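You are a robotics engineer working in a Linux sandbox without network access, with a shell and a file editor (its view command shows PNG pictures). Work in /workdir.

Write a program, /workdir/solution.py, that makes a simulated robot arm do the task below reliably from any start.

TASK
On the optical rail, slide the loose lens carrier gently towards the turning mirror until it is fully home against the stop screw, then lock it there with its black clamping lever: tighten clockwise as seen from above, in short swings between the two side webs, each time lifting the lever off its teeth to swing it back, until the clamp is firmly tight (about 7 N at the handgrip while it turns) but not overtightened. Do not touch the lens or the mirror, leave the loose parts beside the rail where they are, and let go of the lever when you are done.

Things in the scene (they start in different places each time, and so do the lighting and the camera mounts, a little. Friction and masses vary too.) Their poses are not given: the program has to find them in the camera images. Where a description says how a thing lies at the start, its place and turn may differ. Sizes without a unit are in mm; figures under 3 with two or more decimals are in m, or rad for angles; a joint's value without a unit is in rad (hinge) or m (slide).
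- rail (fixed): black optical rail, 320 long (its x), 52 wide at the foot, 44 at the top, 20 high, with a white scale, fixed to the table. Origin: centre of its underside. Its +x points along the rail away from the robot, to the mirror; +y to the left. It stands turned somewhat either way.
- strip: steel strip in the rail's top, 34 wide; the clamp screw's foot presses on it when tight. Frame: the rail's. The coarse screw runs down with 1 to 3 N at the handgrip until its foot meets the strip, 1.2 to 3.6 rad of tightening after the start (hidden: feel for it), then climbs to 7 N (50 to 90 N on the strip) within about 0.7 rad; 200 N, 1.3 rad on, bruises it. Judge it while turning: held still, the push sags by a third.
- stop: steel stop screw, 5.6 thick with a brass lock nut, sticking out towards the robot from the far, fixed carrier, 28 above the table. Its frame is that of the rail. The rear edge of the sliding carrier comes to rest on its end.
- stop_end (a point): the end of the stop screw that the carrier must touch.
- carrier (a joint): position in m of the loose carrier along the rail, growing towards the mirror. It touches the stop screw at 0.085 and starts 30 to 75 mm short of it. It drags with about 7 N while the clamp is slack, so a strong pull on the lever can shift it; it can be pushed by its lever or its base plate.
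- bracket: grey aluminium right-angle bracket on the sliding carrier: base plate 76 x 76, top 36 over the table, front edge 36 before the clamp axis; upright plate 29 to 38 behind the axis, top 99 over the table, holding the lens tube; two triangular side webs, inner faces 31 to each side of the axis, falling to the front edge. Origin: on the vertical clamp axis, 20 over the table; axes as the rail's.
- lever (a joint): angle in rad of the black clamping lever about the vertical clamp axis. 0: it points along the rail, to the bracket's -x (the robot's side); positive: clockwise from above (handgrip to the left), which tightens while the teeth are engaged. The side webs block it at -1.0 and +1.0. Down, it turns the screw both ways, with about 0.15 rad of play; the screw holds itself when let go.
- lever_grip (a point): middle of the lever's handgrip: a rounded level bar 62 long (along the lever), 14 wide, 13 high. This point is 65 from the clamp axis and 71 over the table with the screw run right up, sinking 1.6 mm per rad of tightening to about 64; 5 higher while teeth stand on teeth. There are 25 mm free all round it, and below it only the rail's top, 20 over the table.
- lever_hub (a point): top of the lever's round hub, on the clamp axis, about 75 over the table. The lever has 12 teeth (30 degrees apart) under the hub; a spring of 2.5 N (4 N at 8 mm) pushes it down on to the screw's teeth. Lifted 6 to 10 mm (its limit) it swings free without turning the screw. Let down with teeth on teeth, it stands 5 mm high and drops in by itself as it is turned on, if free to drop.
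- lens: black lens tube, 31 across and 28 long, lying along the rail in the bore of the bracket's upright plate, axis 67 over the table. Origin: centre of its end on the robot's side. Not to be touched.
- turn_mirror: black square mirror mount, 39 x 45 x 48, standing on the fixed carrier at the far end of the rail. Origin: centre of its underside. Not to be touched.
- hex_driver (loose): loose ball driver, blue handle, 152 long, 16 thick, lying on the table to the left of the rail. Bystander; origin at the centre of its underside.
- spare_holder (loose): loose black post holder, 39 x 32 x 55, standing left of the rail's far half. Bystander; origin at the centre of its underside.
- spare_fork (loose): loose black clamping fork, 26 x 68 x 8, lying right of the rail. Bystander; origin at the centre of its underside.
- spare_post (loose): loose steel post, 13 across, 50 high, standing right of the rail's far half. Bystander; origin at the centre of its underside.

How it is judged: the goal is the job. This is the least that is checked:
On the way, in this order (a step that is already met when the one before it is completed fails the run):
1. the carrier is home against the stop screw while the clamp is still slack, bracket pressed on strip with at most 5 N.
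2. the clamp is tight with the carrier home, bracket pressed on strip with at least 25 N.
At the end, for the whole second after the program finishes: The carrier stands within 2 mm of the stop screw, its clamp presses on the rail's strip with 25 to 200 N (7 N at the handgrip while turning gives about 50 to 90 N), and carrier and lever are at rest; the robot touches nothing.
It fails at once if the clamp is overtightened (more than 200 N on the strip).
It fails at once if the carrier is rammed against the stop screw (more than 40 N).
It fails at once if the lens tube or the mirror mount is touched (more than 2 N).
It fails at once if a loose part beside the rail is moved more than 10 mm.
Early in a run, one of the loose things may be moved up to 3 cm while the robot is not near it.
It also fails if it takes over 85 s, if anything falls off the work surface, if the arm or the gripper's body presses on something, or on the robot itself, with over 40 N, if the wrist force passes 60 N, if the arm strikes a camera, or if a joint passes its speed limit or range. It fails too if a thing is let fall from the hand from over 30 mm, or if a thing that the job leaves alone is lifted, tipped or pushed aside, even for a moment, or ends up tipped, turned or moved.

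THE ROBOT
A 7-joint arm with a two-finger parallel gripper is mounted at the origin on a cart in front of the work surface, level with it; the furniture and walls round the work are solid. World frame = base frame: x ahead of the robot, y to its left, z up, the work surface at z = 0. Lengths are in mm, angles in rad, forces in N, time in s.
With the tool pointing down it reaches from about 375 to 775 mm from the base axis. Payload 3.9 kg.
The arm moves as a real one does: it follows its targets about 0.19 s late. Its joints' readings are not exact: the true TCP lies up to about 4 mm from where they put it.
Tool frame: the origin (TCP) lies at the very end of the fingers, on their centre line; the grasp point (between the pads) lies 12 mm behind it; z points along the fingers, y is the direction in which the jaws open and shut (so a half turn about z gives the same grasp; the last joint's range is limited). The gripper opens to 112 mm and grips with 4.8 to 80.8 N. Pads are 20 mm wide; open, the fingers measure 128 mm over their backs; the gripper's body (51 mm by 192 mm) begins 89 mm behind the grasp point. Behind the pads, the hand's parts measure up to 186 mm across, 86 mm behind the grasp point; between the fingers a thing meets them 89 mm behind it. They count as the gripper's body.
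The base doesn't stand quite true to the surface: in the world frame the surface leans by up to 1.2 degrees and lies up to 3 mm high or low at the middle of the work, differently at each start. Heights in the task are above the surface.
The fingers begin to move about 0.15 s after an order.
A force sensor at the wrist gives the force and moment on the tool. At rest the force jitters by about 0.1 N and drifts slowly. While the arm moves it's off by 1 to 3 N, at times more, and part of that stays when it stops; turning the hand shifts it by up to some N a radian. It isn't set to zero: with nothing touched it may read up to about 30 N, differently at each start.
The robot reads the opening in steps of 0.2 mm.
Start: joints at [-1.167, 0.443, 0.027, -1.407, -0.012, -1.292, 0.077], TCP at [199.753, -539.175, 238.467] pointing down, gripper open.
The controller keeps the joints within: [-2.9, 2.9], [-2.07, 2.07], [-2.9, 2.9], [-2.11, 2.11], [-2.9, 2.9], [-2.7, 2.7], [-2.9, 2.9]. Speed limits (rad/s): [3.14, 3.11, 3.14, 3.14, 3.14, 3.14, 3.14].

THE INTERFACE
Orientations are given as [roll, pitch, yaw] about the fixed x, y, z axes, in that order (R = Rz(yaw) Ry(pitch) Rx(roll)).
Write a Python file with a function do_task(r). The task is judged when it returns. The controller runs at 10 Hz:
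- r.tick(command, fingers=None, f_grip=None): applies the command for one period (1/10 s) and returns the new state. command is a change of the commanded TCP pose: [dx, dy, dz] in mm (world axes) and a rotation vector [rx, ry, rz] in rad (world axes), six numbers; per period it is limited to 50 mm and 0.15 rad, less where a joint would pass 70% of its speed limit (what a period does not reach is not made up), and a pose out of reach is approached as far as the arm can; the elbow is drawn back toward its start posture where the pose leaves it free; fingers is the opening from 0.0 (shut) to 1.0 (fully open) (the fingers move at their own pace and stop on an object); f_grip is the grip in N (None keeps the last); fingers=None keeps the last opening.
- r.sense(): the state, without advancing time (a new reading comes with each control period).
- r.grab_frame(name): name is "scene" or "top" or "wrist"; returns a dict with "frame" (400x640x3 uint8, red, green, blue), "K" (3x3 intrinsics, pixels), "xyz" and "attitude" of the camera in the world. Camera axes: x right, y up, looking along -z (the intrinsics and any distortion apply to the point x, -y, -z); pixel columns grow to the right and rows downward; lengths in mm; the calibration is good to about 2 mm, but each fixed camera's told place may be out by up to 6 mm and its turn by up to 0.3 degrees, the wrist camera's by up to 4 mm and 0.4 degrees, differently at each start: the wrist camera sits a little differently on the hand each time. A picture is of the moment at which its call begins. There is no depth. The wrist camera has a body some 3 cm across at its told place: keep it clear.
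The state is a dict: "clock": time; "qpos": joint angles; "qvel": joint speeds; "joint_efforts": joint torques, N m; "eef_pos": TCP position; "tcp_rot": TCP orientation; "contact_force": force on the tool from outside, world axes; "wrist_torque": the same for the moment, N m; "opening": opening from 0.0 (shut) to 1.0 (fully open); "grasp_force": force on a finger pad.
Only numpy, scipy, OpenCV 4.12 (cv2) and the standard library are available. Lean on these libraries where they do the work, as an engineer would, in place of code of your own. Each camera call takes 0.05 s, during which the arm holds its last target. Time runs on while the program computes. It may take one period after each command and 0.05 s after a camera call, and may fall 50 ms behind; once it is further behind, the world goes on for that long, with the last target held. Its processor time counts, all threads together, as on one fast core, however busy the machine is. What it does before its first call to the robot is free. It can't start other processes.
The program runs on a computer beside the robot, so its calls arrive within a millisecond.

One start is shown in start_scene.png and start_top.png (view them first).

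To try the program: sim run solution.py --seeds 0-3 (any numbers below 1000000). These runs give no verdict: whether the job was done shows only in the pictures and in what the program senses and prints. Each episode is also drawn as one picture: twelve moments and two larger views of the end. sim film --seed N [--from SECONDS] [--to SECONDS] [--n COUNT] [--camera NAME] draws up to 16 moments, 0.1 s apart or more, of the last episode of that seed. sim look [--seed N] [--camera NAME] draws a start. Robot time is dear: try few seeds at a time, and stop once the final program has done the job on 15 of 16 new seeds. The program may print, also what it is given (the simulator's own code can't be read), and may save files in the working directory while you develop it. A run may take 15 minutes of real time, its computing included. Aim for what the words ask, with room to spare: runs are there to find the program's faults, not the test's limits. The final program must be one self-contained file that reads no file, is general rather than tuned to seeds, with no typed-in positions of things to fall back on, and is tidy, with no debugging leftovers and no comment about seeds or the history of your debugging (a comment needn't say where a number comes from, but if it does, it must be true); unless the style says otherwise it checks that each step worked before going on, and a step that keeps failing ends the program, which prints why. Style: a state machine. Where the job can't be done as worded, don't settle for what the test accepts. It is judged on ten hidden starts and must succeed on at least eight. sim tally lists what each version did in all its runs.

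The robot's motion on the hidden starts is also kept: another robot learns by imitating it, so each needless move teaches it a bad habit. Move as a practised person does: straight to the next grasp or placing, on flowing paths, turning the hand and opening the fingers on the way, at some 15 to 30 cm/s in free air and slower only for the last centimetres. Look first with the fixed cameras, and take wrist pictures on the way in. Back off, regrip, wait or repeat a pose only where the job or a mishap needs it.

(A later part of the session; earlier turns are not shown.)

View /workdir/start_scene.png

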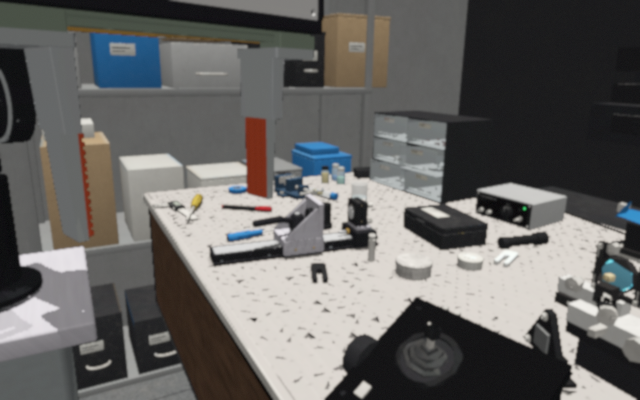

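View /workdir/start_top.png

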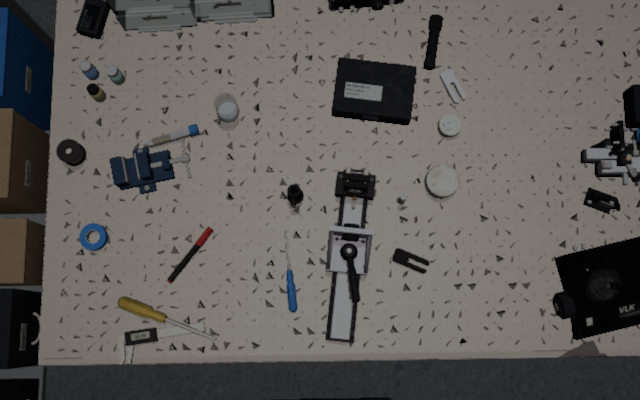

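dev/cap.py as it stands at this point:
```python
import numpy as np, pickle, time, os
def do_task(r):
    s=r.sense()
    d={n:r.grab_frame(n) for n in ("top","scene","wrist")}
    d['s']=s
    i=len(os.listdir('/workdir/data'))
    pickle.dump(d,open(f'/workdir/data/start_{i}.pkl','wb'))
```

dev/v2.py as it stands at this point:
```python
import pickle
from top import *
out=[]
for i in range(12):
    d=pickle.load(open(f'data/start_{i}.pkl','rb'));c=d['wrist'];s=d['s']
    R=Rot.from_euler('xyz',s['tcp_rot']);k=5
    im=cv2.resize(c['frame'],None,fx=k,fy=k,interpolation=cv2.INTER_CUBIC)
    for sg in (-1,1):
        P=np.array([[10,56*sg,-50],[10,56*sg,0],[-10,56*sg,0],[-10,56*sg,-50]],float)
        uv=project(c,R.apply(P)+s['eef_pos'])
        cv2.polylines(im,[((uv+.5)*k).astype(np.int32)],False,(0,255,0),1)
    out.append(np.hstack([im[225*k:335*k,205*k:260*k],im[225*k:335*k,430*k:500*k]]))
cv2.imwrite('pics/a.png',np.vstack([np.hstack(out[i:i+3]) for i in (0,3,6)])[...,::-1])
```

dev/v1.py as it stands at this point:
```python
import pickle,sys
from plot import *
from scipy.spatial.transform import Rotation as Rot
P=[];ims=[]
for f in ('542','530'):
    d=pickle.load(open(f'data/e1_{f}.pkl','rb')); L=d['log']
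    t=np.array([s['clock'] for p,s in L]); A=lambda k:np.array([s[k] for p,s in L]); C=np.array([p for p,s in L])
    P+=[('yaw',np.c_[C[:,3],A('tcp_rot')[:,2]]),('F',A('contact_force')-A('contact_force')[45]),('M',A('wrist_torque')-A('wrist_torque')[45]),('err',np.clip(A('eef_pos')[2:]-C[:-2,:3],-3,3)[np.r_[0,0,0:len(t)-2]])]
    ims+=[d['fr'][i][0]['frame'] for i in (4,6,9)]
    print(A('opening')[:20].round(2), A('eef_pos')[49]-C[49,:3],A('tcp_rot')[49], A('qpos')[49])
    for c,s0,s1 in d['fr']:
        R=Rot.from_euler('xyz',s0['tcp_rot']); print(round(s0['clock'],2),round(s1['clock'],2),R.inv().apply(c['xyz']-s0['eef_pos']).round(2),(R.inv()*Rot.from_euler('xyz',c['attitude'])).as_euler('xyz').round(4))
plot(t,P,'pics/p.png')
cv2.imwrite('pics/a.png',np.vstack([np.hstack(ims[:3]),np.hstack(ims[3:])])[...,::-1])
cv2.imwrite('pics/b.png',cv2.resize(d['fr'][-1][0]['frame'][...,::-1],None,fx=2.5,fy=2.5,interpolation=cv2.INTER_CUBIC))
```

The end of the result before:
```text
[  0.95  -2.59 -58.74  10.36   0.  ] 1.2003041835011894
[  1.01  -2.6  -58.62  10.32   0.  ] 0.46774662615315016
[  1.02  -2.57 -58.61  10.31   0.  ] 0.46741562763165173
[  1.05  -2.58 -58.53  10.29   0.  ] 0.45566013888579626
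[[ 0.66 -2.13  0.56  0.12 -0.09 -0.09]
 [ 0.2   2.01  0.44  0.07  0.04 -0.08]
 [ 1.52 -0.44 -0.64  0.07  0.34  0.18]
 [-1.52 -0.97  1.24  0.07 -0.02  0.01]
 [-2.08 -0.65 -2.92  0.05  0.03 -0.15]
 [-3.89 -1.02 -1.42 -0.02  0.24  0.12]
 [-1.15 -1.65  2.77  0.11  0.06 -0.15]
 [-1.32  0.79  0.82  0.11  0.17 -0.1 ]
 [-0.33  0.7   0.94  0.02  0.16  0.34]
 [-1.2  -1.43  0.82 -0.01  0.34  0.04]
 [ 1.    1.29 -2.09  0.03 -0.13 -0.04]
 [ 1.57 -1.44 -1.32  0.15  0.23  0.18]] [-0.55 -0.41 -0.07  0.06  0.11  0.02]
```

```bash
cd /workdir; cat > dev/part_vision.py <<'E'
"""Slide the lens carrier home on its rail and lock it with the ratcheting clamp lever.

The top camera finds the rail and the lever, wrist pictures taken on the way in refine
them, and the rest is done by feel with one hold on the handgrip.
Units are mm, rad, N and s.
"""
from dataclasses import dataclass

import cv2
import numpy as np
from scipy.optimize import least_squares
from scipy.spatial.transform import Rotation

# The parts.
RAIL_TOP = 20.0
STRIP_HALF_WIDTH = 17.0
STRIP_NEAR_END = -156.0      # along the rail, from its centre
STRIP_FAR_END = 106.0        # where the fixed carrier covers it
HOME_ALONG = 45.0            # the clamp axis with the carrier on the stop screw
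CAP_RADIUS = 4.5             # bright screw head on top of the hub
CAP_HEIGHT = 76.0
GRIP_HEIGHT = 71.0
GRIP_HALF_WIDTH = 7.0
GRIP_END = 92.0              # from the clamp axis

# The hand.
FULL_OPENING = 112.0


class Failure(Exception):
    """A step did not work; the message says why."""


# ---------------------------------------------------------------------------- vision

@dataclass
class View:
    """A one-channel picture and the camera that took it."""
    image: np.ndarray
    K: np.ndarray
    xyz: np.ndarray
    axes: np.ndarray

    def project(self, points):
        p = (points - self.xyz) @ self.axes
        return np.stack([self.K[0, 2] - self.K[0, 0] * p[..., 0] / p[..., 2],
                         self.K[1, 2] + self.K[1, 1] * p[..., 1] / p[..., 2]], -1)

    def sample(self, pixels):
        pixels = pixels.astype(np.float32)
        return cv2.remap(self.image, pixels[..., 0], pixels[..., 1], cv2.INTER_LINEAR,
                         borderMode=cv2.BORDER_REPLICATE)

    def shifted(self, error):
        """The same view with the camera moved and turned by `error`, in its own axes."""
        return View(self.image, self.K, self.xyz + self.axes @ error[:3],
                    self.axes @ Rotation.from_rotvec(error[3:]).as_matrix())


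def make_view(shot, image):
    return View(image, shot["K"], np.asarray(shot["xyz"], float),
                Rotation.from_euler("xyz", shot["attitude"]).as_matrix())


def brightness_view(shot):
    """Log brightness, so that an edge is about as strong in shadow as in light."""
    grey = cv2.cvtColor(shot["frame"], cv2.COLOR_RGB2GRAY).astype(np.float32)
    return make_view(shot, np.log(grey + 15.0))


def turned(points, angle):
    """Points turned about the z axis."""
    c, s = np.cos(angle), np.sin(angle)
    return points @ np.array([[c, s, 0.0], [-s, c, 0.0], [0.0, 0.0, 1.0]])


def straight_edge(start, end, count, bright):
    """Edge samples as rows of [point, tangent, direction of the brighter side]."""
    points = np.linspace(start, end, count)
    tangent = (points[-1] - points[0]) / np.linalg.norm(points[-1] - points[0])
    return np.stack([points, np.tile(tangent, (count, 1)), np.tile(bright, (count, 1))], 1)


def find_edges(view, edges, reach, least_step):
    """Search `reach` pixels across each model edge for the strongest dark-to-bright step.

    Returns the pixels found, the edge normals there and which samples found a step.
    """
    pixels = view.project(edges[:, 0])
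    tangent = view.project(edges[:, 0] + edges[:, 1]) - pixels
    normal = tangent[:, ::-1] * [1, -1] / np.linalg.norm(tangent, axis=1, keepdims=True)
    bright = view.project(edges[:, 0] + edges[:, 2]) - pixels
    normal *= np.sign(np.sum(normal * bright, 1, keepdims=True))
    offsets = np.arange(-reach - 1.0, reach + 1.1, 0.25)
    profile = view.sample(pixels[:, None] + offsets[:, None] * normal[:, None])
    if view.image.max() > 1.0:
        level = np.exp(profile)
    else:
        level = profile
    step = level[:, 8:] - level[:, :-8]
    best = step.argmax(1)
    rows = np.arange(len(best))
    strength = profile[rows, best + 8] - profile[rows, best]
    inside = np.all((pixels > reach) & (pixels < np.array(view.image.shape[::-1]) - reach), 1)
    found = inside & (strength > least_step) & (best > 0) & (best < step.shape[1] - 1)
    return pixels + offsets[best + 4, None] * normal, normal, found


def edge_misfit(view, points, match):
    pixels, normal, found = match
    return np.sum((view.project(points) - pixels) * normal, 1)[found]


def calibrate_wrist_camera(shot, state):
    """How the wrist camera really sits on the hand, from the outline of the red pads."""
    rgb = shot["frame"].astype(np.float32)
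    redness = (rgb[..., 0] - rgb[..., 1:].max(2)) / (rgb[..., 0] + 10.0)
    view = make_view(shot, -np.clip(redness, 0.0, 0.6))
    edges = []
    for side in (-1, 1):
        face = side * state["opening"] * FULL_OPENING / 2
        back = face + side
        edges += [straight_edge((10.3, back, -6), (10.3, back, -50), 8, (1, 0, 0)),
                  straight_edge((-10.3, face, -6), (-10.3, face, -50), 8, (-1, 0, 0)),
                  straight_edge((-7, face, -2.6), (7, face, -2.6), 6, (0, 0, 1)),
                  straight_edge((-7, back, -58.5), (7, back, -58.5), 6, (0, 0, -1))]
    edges = np.concatenate(edges) @ Rotation.from_euler("xyz", state["tcp_rot"]).as_matrix().T
    edges[:, 0] += state["eef_pos"]
    spread = np.array([2.0, 2.0, 2.0, 0.003, 0.003, 0.003])
    error = np.zeros(6)
    for reach in (9, 4, 2):
        match = find_edges(view.shifted(error), edges, reach, 0.15)
        error = spread * least_squares(
            lambda e: np.r_[edge_misfit(view.shifted(e * spread), edges[:, 0], match) / 0.5, e],
            error / spread, loss="soft_l1", ftol=1e-3).x
    if match[2].mean() < 0.5:
        raise Failure("the finger pads are not to be seen in the wrist picture")
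    return error


@dataclass
class Clamp:
    """Where the carrier and its lever stand."""
    x: float                 # the clamp axis
    y: float
    table: float             # height of the work surface there
    rail_yaw: float
    lever: float             # clockwise from above, 0 along the rail
    along: float             # the clamp axis along the rail, from the rail's centre
    rise: float = 0.0        # height of the lever over its nominal height
    lean_x: float = 0.0      # lean of the work surface, as a rotation vector
    lean_y: float = 0.0

    def to_world(self, vectors):
        """Vectors in the rail's axes, in the world's."""
        lean = np.array([[1, 0, self.lean_y], [0, 1, -self.lean_x], [-self.lean_y, self.lean_x, 1]])
        return turned(vectors, self.rail_yaw) @ lean.T

    def place(self, points):
        """Points given from the foot of the clamp axis, in the world."""
        return self.to_world(points) + [self.x, self.y, self.table]

    def lever_points(self, points):
        return turned(points, -self.lever) + [0, 0, self.rise]

    def edges(self):
        """The strip's, the handgrip's and the cap's edges in the world."""
        strip = STRIP_EDGES.copy()
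        strip[:, 0, 0] -= self.along
        lever = turned(LEVER_EDGES, -self.lever)
        lever[:, 0, 2] += self.rise
        edges = self.to_world(np.concatenate([strip, lever]))
        edges[:, 0] += [self.x, self.y, self.table]
        return edges

    def strip_in_sight(self, view, points):
        """Which of the strip's edge points neither the bracket nor the lever hides."""
        bracket = np.array([(x, y, z) for y in (-40, 40) for x, z in
                            ((-40, 20), (-40, 38), (27, 101), (42, 101), (56, 84), (56, 20))], float)
        lever = np.array([(x, y, GRIP_HEIGHT) for x in (0, -GRIP_END - 5) for y in (-12, 12)], float)
        hidden = np.zeros(view.image.shape, np.float32)
        for corners in (bracket, self.lever_points(lever)):
            outline = cv2.convexHull(np.int32(view.project(self.place(corners)).round()))
            cv2.fillConvexPoly(hidden, outline, 1.0)
        return View(hidden, view.K, view.xyz, view.axes).sample(view.project(points)[None])[0] == 0


def strip_edges():
    w, z = STRIP_HALF_WIDTH, RAIL_TOP
    near, far = STRIP_NEAR_END, STRIP_FAR_END
    return np.concatenate([straight_edge((near + 5, w, z), (far - 10, w, z), 36, (0, -1, 0)),
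                           straight_edge((near + 5, -w, z), (far - 10, -w, z), 36, (0, 1, 0)),
                           straight_edge((near, 4 - w, z), (near, w - 4, z), 8, (1, 0, 0))])


def lever_edges():
    w, z = GRIP_HALF_WIDTH, GRIP_HEIGHT
    angles = np.linspace(0, 2 * np.pi, 20, endpoint=False)
    out = np.c_[np.cos(angles), np.sin(angles), 0 * angles]
    cap = np.stack([CAP_RADIUS * out + [0, 0, CAP_HEIGHT], turned(out, np.pi / 2), -out], 1)
    return np.concatenate([straight_edge((-42, w, z), (8 - GRIP_END, w, z), 12, (0, 1, 0)),
                           straight_edge((-42, -w, z), (8 - GRIP_END, -w, z), 12, (0, -1, 0)), cap])


STRIP_EDGES = strip_edges()
LEVER_EDGES = lever_edges()


def fit_clamp(views, guess, spread, reaches, prior=None):
    """Fit the model's edges to the views; `spread` is how far each value may stray from the prior.

    Returns the clamp and the share of the strip's and of the lever's edge points that fit.
    """
    centre = np.array(list(vars(prior or guess).values()))
    strip = slice(len(STRIP_EDGES))
    clamp = guess

    def misfit(scaled):
        points = Clamp(*(centre + scaled * spread)).edges()[:, 0]
        parts = [edge_misfit(view, points, match) / 0.6 for view, match in zip(views, matches)]
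        return np.concatenate(parts + [scaled])

    scaled = (np.array(list(vars(guess).values())) - centre) / spread
    for reach in reaches:
        edges = clamp.edges()
        matches = [find_edges(view, edges, reach, 0.12) for view in views]
        for view, (_, _, found) in zip(views, matches):
            found[strip] &= clamp.strip_in_sight(view, edges[strip, 0])
        scaled = least_squares(misfit, scaled, loss="soft_l1", ftol=1e-3, max_nfev=6).x
        clamp = Clamp(*(centre + scaled * spread))
    pixels, normal, found = matches[-1]
    off = np.sum((views[-1].project(clamp.edges()[:, 0]) - pixels) * normal, 1)
    good = found & (np.abs(off) < 1.2)
    return clamp, good[strip].mean(), good[len(STRIP_EDGES):].mean()


def plane_grid(xs, ys, z):
    x, y = np.meshgrid(xs, ys)
    return np.stack([x, y, np.full_like(x, z)], -1)


def search_rail(view):
    """The rail's centre and yaw: a bright strip edged in black, with a black block at its far end."""
    cell = 3.0
    grid = plane_grid(np.arange(200, 950, cell), np.arange(-400, 400, cell), RAIL_TOP)
    table = view.sample(view.project(grid))
    span = np.arange(-180, 180 + cell, cell)
    patch = plane_grid(span, span, 0.0)
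    best = (-np.inf, None, None)
    for yaw in np.arange(-1.0, 1.01, 0.04):
        local = turned(patch, -yaw)
        u, v = local[..., 0], np.abs(local[..., 1])
        near, far = (u > -160) & (u < -70), (u > 115) & (u < 150)
        dark = (near & (v > 17) & (v < 25)) | ((np.abs(u + 158) < 3) & (v < 25)) | (far & (v < 30))
        bright = ((near & (u > -152) & (v < 15)) | (near & (v > 28) & (v < 36))
                  | ((np.abs(u + 168) < 5) & (v < 30)) | (far & (v > 40) & (v < 50)))
        contrast = cv2.filter2D(table, -1, np.float32(bright / bright.sum() - dark / dark.sum()))
        _, score, _, (col, row) = cv2.minMaxLoc(contrast)
        if score > best[0]:
            best = (score, grid[row, col] * [1, 1, 0], yaw)
    return best[1:]


def search_lever(view, centre, yaw):
    """The clamp on that rail: a black hub with a bright cap, and a black bar from it."""
    cell = 1.5
    span = np.arange(-105, 105 + cell, cell)
    patch = plane_grid(span, span, 0.0)
    grid = plane_grid(np.arange(-150, 165, cell), np.arange(-114, 115, cell), GRIP_HEIGHT + 3)
    table = view.sample(view.project(turned(grid, yaw) + centre))
    on_rail = np.uint8((np.abs(grid[..., 1]) < 8) & (np.abs(grid[..., 0] - 5) < 55))
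    radius = np.hypot(patch[..., 0], patch[..., 1])
    cap, ring = radius < CAP_RADIUS - 1, (radius > CAP_RADIUS + 2) & (radius < 12)
    hub = 0.5 * (cap / cap.sum() - ring / ring.sum())
    best = (-np.inf, None, None)
    for lever in np.arange(-1.0, 1.01, 0.04):
        local = turned(patch, lever)
        u, v = -local[..., 0], np.abs(local[..., 1])
        dark = ring | ((u > 10) & (u < GRIP_END - 2) & (v < 5))
        bright = (v > 9) & (((radius > 16) & (radius < 20)) | ((u > 18) & (u < GRIP_END) & (v < 14)))
        contrast = cv2.filter2D(table, -1, np.float32(hub + bright / bright.sum() - dark / dark.sum()))
        _, score, _, (col, row) = cv2.minMaxLoc(contrast, on_rail)
        if score > best[0]:
            best = (score, grid[row, col], lever)
    _, spot, lever = best
    x, y, _ = turned(spot, yaw) + centre
    return Clamp(x, y, 0.0, yaw, lever, spot[0])


def find_clamp(shot):
    """The clamp as the top camera sees it, or None if the model does not fit the picture."""
    view = brightness_view(shot)
    guess = search_lever(view, *search_rail(view))
    spread = np.array([5, 5, 0.01, 0.05, 0.1, 5, 0.01, 1e-4, 1e-4])
    clamp, strip_fit, lever_fit = fit_clamp([view], guess, spread, (2.5, 1.5, 1.5))
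    print('top',strip_fit,lever_fit)
    return clamp if strip_fit > 0.3 and lever_fit > 0.5 else None
E
cat > dev/t1.py <<'E'
import pickle,time
from part_vision import *
np.set_printoptions(suppress=True,precision=3,linewidth=150)
def draw(shot,view,c,k,box=None):
    im=cv2.resize(shot['frame'],None,fx=k,fy=k,interpolation=cv2.INTER_CUBIC); e=c.edges()
    px,n,f=find_edges(view,e,2,.12); uv=view.project(e[:,0])
    for p,q,ff in zip(uv,px,f):
        cv2.circle(im,tuple(np.int32((p+.5)*k)),1,(0,255,0),-1)
        if ff: cv2.circle(im,tuple(np.int32((q+.5)*k)),1,(255,0,0),-1)
    m=np.int32(view.project(c.place(np.array([-30,0,50.])))*k); im=cv2.copyMakeBorder(im,500,500,500,500,0); m+=500
    return im[m[1]-box[1]:m[1]+box[1],m[0]-box[0]:m[0]+box[0],::-1]
if __name__=='__main__':
  out=[]
  for i in range(12):
    d=pickle.load(open(f'data/start_{i}.pkl','rb'));t=time.time()
    c=find_clamp(d['top']);t1=time.time(); e=calibrate_wrist_camera(d['wrist'],d['s'])
    print(np.array(list(vars(c).values()))[:6],e,round(t1-t,2),round(time.time()-t1,3))
    out.append(draw(d['top'],brightness_view(d['top']),c,4,(200,280)))
  cv2.imwrite('pics/a.png',np.vstack([np.hstack(out[i:i+4]) for i in (0,4,8)]))
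  out=[]
  for f,i in (('542',2),('530',3)):
    d=pickle.load(open(f'data/e1_{f}.pkl','rb'));s=pickle.load(open(f'data/start_{i}.pkl','rb'))
    c0=find_clamp(d['top']);e=calibrate_wrist_camera(s['wrist'],s['s']);print(np.array(list(vars(c0).values())))
    V=[brightness_view(x[0]).shifted(e) for x in d['fr']]
    sp=np.array([8,8,4,.01,.05,2,3,.012,.012])
    for idx in ([4],[6],[9],[4,6],[4,6,9],[10],[11],[12],[4,6,9,10,11,12]):
        t=time.time();c,a,b=fit_clamp([V[j] for j in idx],c0,sp,(10,5,2,2));print(idx,np.array(list(vars(c).values())),round(a,2),round(b,2),round(time.time()-t,3))
    out+=[draw(d['fr'][j][0],V[j],c,2,(300,330)) for j in (4,6,9)]
  cv2.imwrite('pics/b.png',np.vstack([np.hstack(out[i:i+3]) for i in (0,3)]))
E
python3 dev/t1.py
```

View /workdir/pics/a.png

View /workdir/pics/b.png

```text
top 0.6125 0.9318181818181818
[489.787 -21.619   0.      0.104  -0.609 -29.421] [-2.104  0.964 -0.499  0.001 -0.001 -0.001] 0.43 0.026
top 0.525 0.9090909090909091
[567.083  26.229   0.     -0.191  -0.343   3.178] [ 2.016  0.374 -0.53   0.001  0.001 -0.001] 0.4 0.02
top 0.525 1.0
[528.781  41.806   0.     -0.392   0.011 -14.321] [-0.462  1.408  0.834  0.     0.006  0.003] 0.36 0.022
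top 0.6125 0.9090909090909091
[499.96   47.431   0.     -0.217   0.741 -31.763] [-1.027 -1.063 -1.784  0.001 -0.001  0.   ] 0.38 0.02
top 0.625 1.0
[507.703  23.557   0.     -0.047   0.78    2.06 ] [-0.729 -2.638  2.11   0.     0.    -0.002] 0.35 0.021
top 0.5125 0.8863636363636364
[566.467  40.444   0.     -0.355  -0.374  -5.737] [-1.125 -4.054  0.17  -0.001  0.004  0.002] 0.38 0.022
top 0.6125 0.8863636363636364
[544.101  13.656   0.     -0.154  -0.604  -0.74 ] [-1.647 -0.358 -3.085  0.002  0.001 -0.003] 0.39 0.022
top 0.575 0.9090909090909091
[517.66   33.286   0.     -0.46   -0.495 -21.589] [ 0.652 -0.87  -1.328  0.     0.002 -0.002] 0.41 0.021
top 0.5875 0.9318181818181818
[531.625  52.751   0.      0.163  -0.564  11.139] [ 0.64  -0.117 -1.122  0.     0.002  0.006] 0.39 0.019
top 0.5625 0.9318181818181818
[491.617   9.315   0.      0.23    0.452 -17.176] [-1.652 -0.955 -1.248 -0.     0.005  0.001] 0.39 0.024
top 0.6125 0.9318181818181818
[508.609   8.988   0.     -0.233   0.561 -19.281] [ 1.428  0.437  2.133  0.    -0.002 -0.001] 0.39 0.02
top 0.575 0.9090909090909091
[495.157 -37.675   0.     -0.603  -0.471  12.311] [-1.587  1.3    1.524  0.002  0.003  0.003] 0.38 0.022
top 0.525 1.0
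[528.781  41.806   0.     -0.392   0.011 -14.321  -0.      0.     -0.   ]
[4] [523.325  43.394   8.085  -0.382   0.017 -15.856  -0.317  -0.     -0.018] 0.48 0.98 0.021
[6] [523.455  44.339   5.616  -0.379   0.017 -16.358  -0.268   0.014  -0.012] 0.49 1.0 0.018
[9] [523.277  44.496   2.881  -0.379   0.016 -15.607  -0.052   0.019  -0.009] 0.36 1.0 0.02
[4, 6] [523.304  44.349   5.553  -0.379   0.017 -15.996   1.56    0.012  -0.012] 0.49 1.0 0.025
[4, 6, 9] [523.636  44.294   5.155  -0.378   0.017 -15.825   1.839   0.013  -0.013] 0.36 0.98 0.031
[10] [523.323  43.172   3.846  -0.379   0.017 -15.593   0.889   0.019  -0.011] 0.44 1.0 0.017
[11] [524.135  45.419   2.983  -0.378   0.018 -15.948  -0.557   0.016  -0.011] 0.6 1.0 0.018
[12] [524.114  45.385   3.252  -0.378   0.018 -16.156  -0.566   0.016  -0.011] 0.6 1.0 0.02
[4, 6, 9, 10, 11, 12] [524.703  44.972   1.799  -0.378   0.019 -13.503   4.116   0.017  -0.021] 0.61 0.89 0.054
top 0.6125 0.9090909090909091
[499.96   47.431   0.     -0.217   0.741 -31.763  -0.      0.     -0.   ]
[4] [500.788  56.127   2.36   -0.205   0.757 -32.431  -1.168   0.012  -0.02 ] 0.56 1.0 0.02
[6] [501.78   56.941   0.83   -0.206   0.757 -32.051  -2.023   0.009  -0.019] 0.61 0.98 0.02
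[9] [503.282  55.413   0.017  -0.229   0.744 -31.22   -3.332   0.056  -0.005] 0.36 0.7 0.026
[4, 6] [501.879  56.894  -1.015  -0.207   0.758 -30.641  -2.479   0.006  -0.027] 0.6 0.98 0.028
[4, 6, 9] [502.09   56.892  -1.095  -0.206   0.757 -30.641  -2.653   0.007  -0.027] 0.52 1.0 0.039
[10] [500.826  54.488  -0.267  -0.206   0.749 -31.955 -10.137   0.014  -0.009] 0.51 0.82 0.023
[11] [503.192  55.642  -1.49   -0.227   0.746 -30.642  -2.887   0.055  -0.006] 0.41 0.73 0.021
[12] [502.846  51.964  -1.972  -0.214   0.757 -29.807  -4.198   0.005   0.001] 0.14 0.66 0.021
[4, 6, 9, 10, 11, 12] [500.483  55.147  -3.258  -0.225   0.739 -31.416  -0.283  -0.018  -0.004] 0.39 0.89 0.055
```

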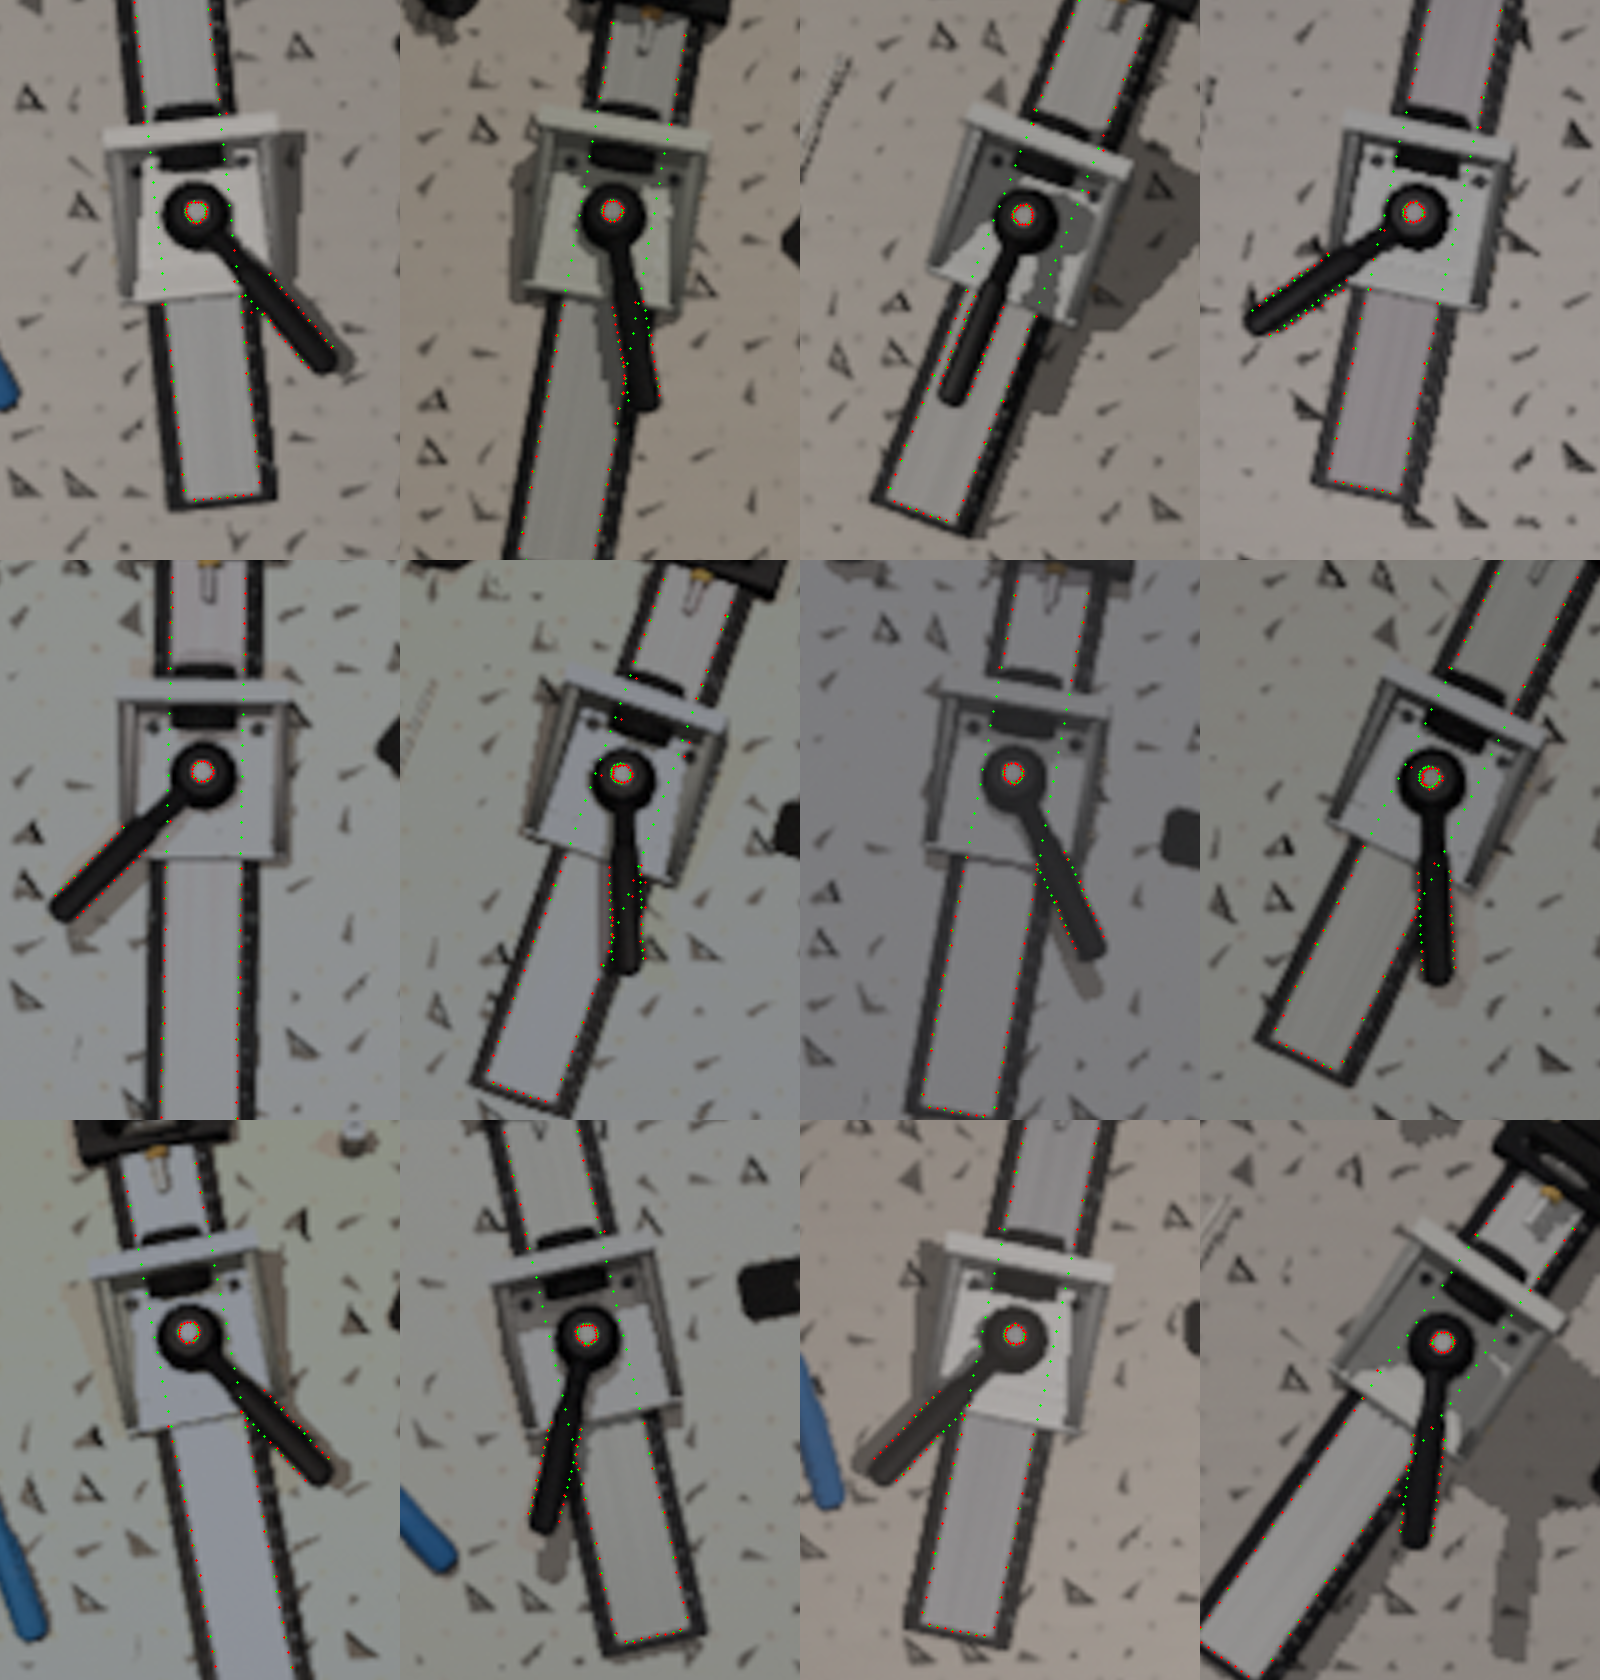

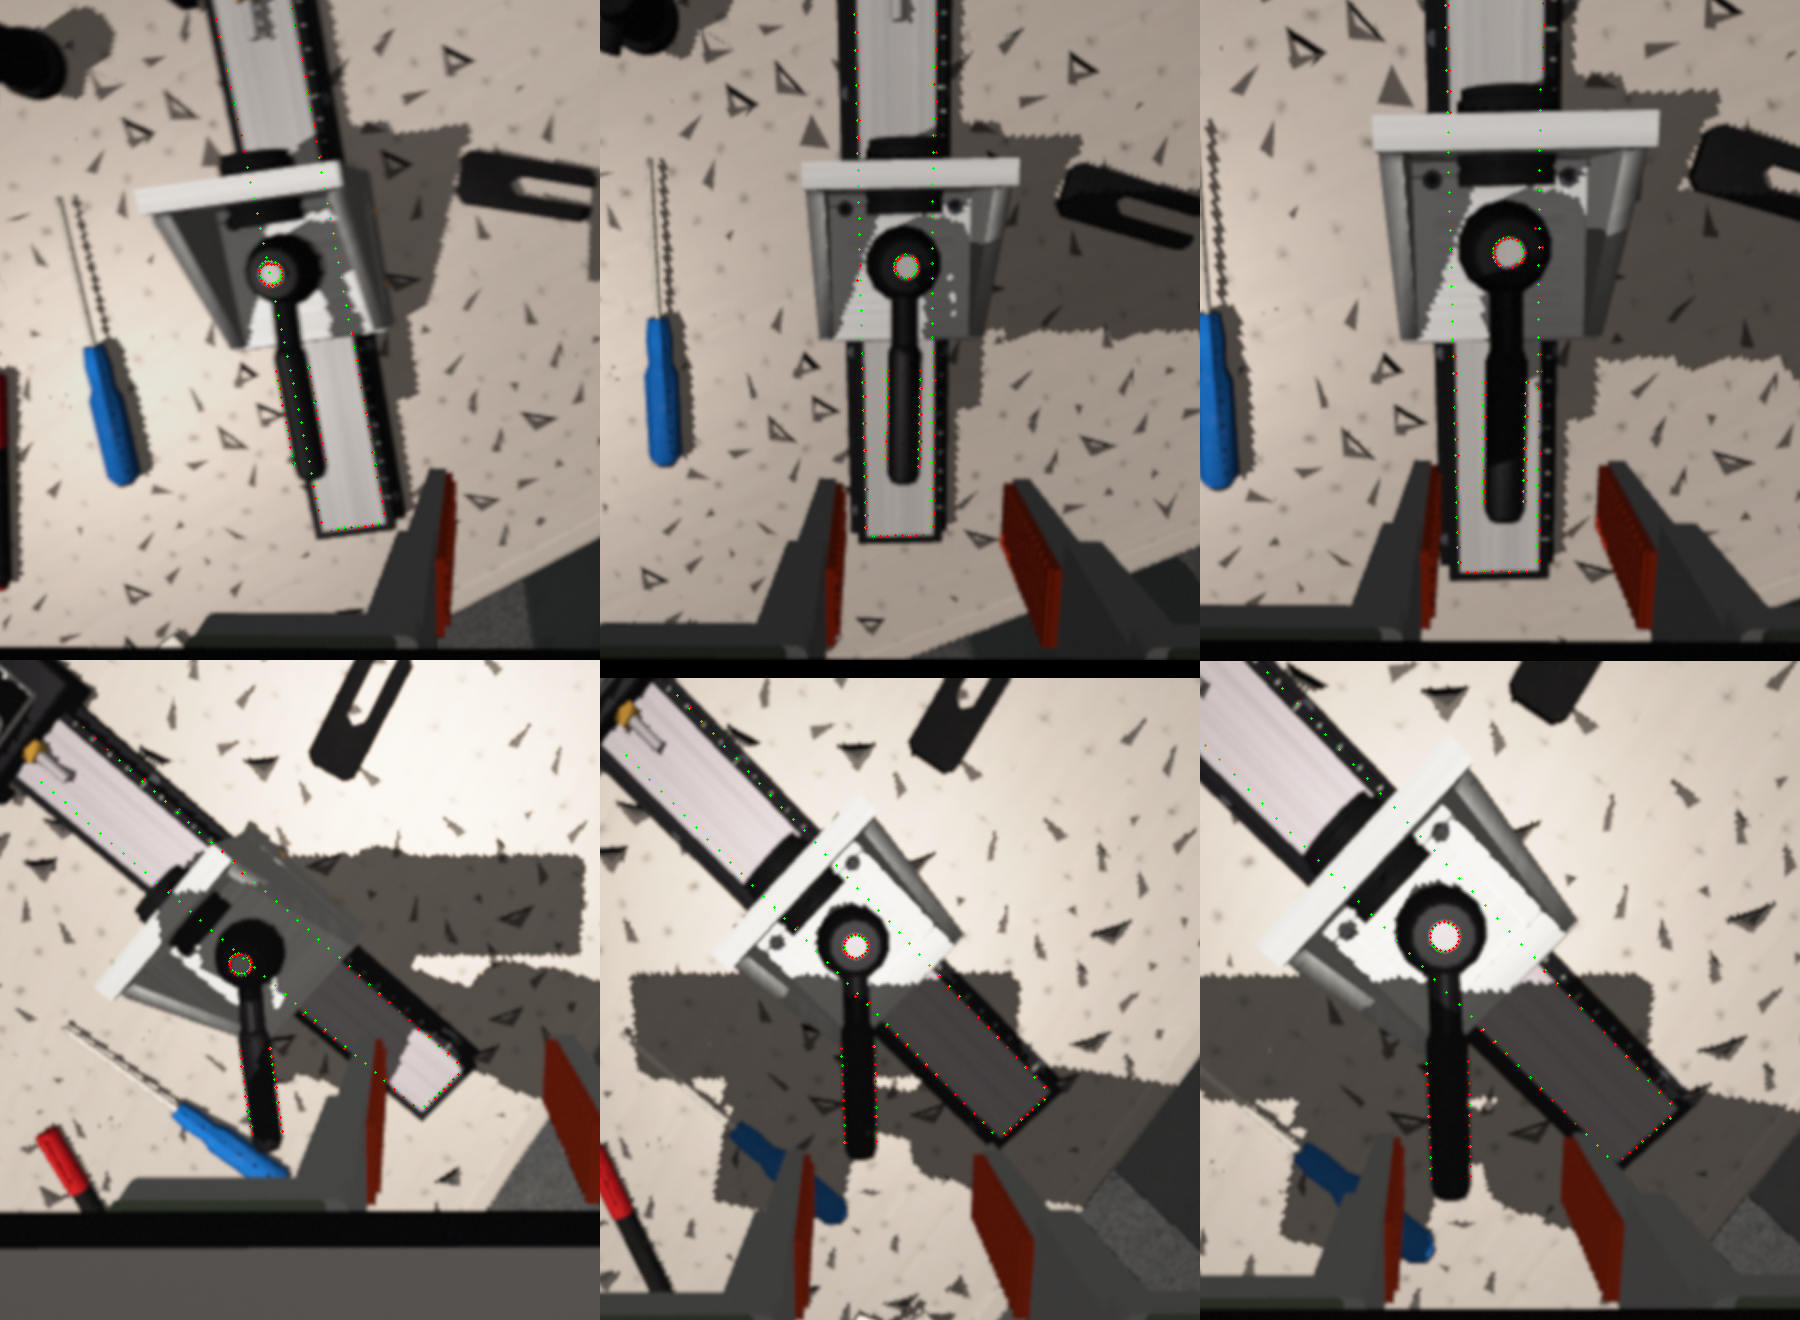

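```bash
cd /workdir; python3 - <<'E'
s=open('dev/part_vision.py').read()
s=s.replace("    print('top',strip_fit,lever_fit)\n","").replace("import dataclass","import dataclass, replace")
s+='''

def centre_on_cap(view, clamp):
    """Shift the clamp so that its axis runs through the cap seen near it in the view."""
    cell = 0.75
    span = np.arange(-30, 30 + cell, cell)
    grid = clamp.place(plane_grid(span, span, CAP_HEIGHT + clamp.rise))
    patch = np.arange(-12, 13) * cell
    radius = np.hypot(*np.meshgrid(patch, patch))
    likeness = cv2.matchTemplate(view.sample(view.project(grid)), np.float32(radius < CAP_RADIUS),
                                 cv2.TM_CCOEFF_NORMED)
    _, _, _, (col, row) = cv2.minMaxLoc(likeness)
    shift = clamp.to_world(np.array([span[col + 12], span[row + 12], 0.0]))
    return replace(clamp, x=clamp.x + shift[0], y=clamp.y + shift[1])


def refine_clamp(views, clamp, from_top):
    """The clamp fitted to the wrist views, or None if the newest of them does not bear it out."""
    spread = np.array([8, 8, 4, 0.012, 0.05, 2, 3, 0.008, 0.008])
    if len(views) == 1:
        clamp = centre_on_cap(views[0], clamp)
    clamp, strip_fit, lever_fit = fit_clamp(views, clamp, spread, (5, 3, 2), from_top)
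    print('fit',np.round(list(vars(clamp).values()),3),round(strip_fit,2),round(lever_fit,2))
    return clamp if strip_fit > 0.25 and lever_fit > 0.6 else None
'''
open('dev/part_vision.py','w').write(s)
E
cat > dev/part_e2.py <<'E'

import pickle
def smooth(u):
    u=np.clip(u,0,1); return u*u*(3-2*u)
def do_task(r):
    np.set_printoptions(suppress=True,linewidth=160)
    st=r.sense(); top=find_clamp(r.grab_frame('top')); err=calibrate_wrist_camera(r.grab_frame('wrist'),st)
    cur=np.r_[st['eef_pos'],st['tcp_rot'][2]]; log=[]; F0=np.zeros(3)
    def mv(p,**k):
        nonlocal cur,st
        d=p-cur;cur=p.copy();st=r.tick([*d[:3],0,0,d[3]],**k);log.append((cur,st))
    def grip(c): return np.r_[c.place(c.lever_points(np.array([-65,0,GRIP_HEIGHT-13]))),c.rail_yaw-c.lever]
    c=top;p0=cur.copy();goal=grip(c);T=np.linalg.norm(goal[:2]-p0[:2])/210;views=[];shots=[.72*T,.86*T,T+.1,T+.5]
    for t in np.arange(.1,T+1.35,.1):
        goal+=.4*(grip(c)-goal)
        p=p0+(goal-p0)*smooth(t/T);p[2]=p0[2]+(goal[2]-p0[2])*smooth((t-(T-1.2))/2.5)
        mv(p,fingers=.32)
        if shots and t>=shots[0]:
            shots.pop(0);v=brightness_view(r.grab_frame('wrist')).shifted(err);n=refine_clamp(views+[v],c,top)
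            if n: c=n;views.append(v)
    for i in range(4): mv(cur)
    F0=np.mean([s['contact_force'] for p,s in log[-3:]],0);i0=len(log)
    for i in range(8): mv(cur,fingers=0,f_grip=15)
    def line(d,T,lim=15):
        a=cur.copy()
        for t in np.arange(.1,T+.05,.1):
            mv(a+np.array(d)*t/T)
            if np.linalg.norm(st['contact_force']-F0)>lim: break
        for i in range(5): mv(cur)
    z=cur[2]
    line([0,0,14,0],2,9);line([0,0,z-cur[2]-4,0],2.5,12);line([0,0,z+1.5-cur[2],0],.5,99)
    ex=np.r_[c.to_world(np.array([1.,0,0])),0];ey=np.r_[c.to_world(np.array([0,1.,0])),0]
    line(ey*2,.6);line(-ey*4,1,30);line(ey*2,.6,40)
    gap=HOME_ALONG-c.along;a=cur.copy()
    line(ex*(gap-8),2,20);line(ex*16,2.5,17);print('gap',gap,(cur-a)@ex)
    line(-ex*1,.3,99)
    hub=cur[:2]+65*np.array([np.cos(cur[3]),np.sin(cur[3])])
    def arc(th,T,dz=0):
        a=cur.copy()
        for t in np.arange(.1,T+.05,.1):
            y=a[3]+(c.rail_yaw-th-a[3])*smooth(t/T); mv(np.r_[hub-65*np.array([np.cos(y),np.sin(y)]),a[2]+dz*smooth(t/T),y])
            if np.linalg.norm(st['contact_force']-F0)>25: break
        for i in range(4): mv(cur)
    arc(.82,2,-1.6*(.82-c.lever))
    for k in range(2):
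        line([0,0,7,0],.6,99);arc(-.825,2.2);line([0,0,-7,0],.6,99);arc(.82,3.5,-2.5)
    for i in range(6): mv(cur,fingers=.3)
    pickle.dump(dict(log=log[i0-3:],c=vars(c),F0=F0),open(f'/workdir/data/e2_{int(top.x)}.pkl','wb'))
E
cat dev/part_vision.py dev/part_e2.py > dev/e2.py; sim run dev/e2.py --seeds 2-3; ls data
```

```text
seed 2: ran (40.17 s, 0.27 s of it while the program computed)
  peaks (forces smoothed over 0.04 s; joint_speed as a share of its limit): {'wrist_N': 32.7, 'joint_speed': 0.36}
  printed:
    fit [521.261  41.628  11.53   -0.38    0.012 -17.763   0.893   0.007  -0.01 ] 0.48 1.0
    fit [523.012  45.036   3.04   -0.379   0.019 -14.689   2.509   0.014  -0.014] 0.48 0.91
    fit [523.358  44.446   4.143  -0.379   0.017 -15.139   2.26    0.012  -0.014] 0.46 1.0
    fit [523.661  44.244   4.229  -0.379   0.016 -15.171   2.341   0.011  -0.014] 0.38 1.0
    gap 60.170547933430456 67.53621462699604
seed 3: ran (35.16 s, 0.26 s of it while the program computed)
  peaks (forces smoothed over 0.04 s; joint_speed as a share of its limit): {'wrist_N': 34.77, 'joint_speed': 0.36}
  printed:
    fit [498.71   55.23    4.08   -0.2     0.757 -33.715  -1.746   0.006  -0.009] 0.57 1.0
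    fit [500.966  56.992  -0.606  -0.205   0.758 -31.298  -2.432   0.002  -0.021] 0.59 0.98
    fit [501.512  56.927  -0.562  -0.206   0.758 -31.161  -2.974   0.005  -0.024] 0.6 0.98
    fit [501.881  56.886  -0.464  -0.206   0.757 -31.103  -3.178   0.007  -0.025] 0.55 1.0
    gap 76.10331403239603 84.14922267956449
seed 2 drawn, picture: /workdir/pics/film_16_2.png
seed 3 drawn, picture: /workdir/pics/film_16_3.png
2 run
e1_530.pkl
e1_542.pkl
e2_499.pkl
e2_528.pkl
start_0.pkl
start_1.pkl
start_10.pkl
start_11.pkl
start_2.pkl
start_3.pkl
start_4.pkl
start_5.pkl
start_6.pkl
start_7.pkl
start_8.pkl
start_9.pkl
```

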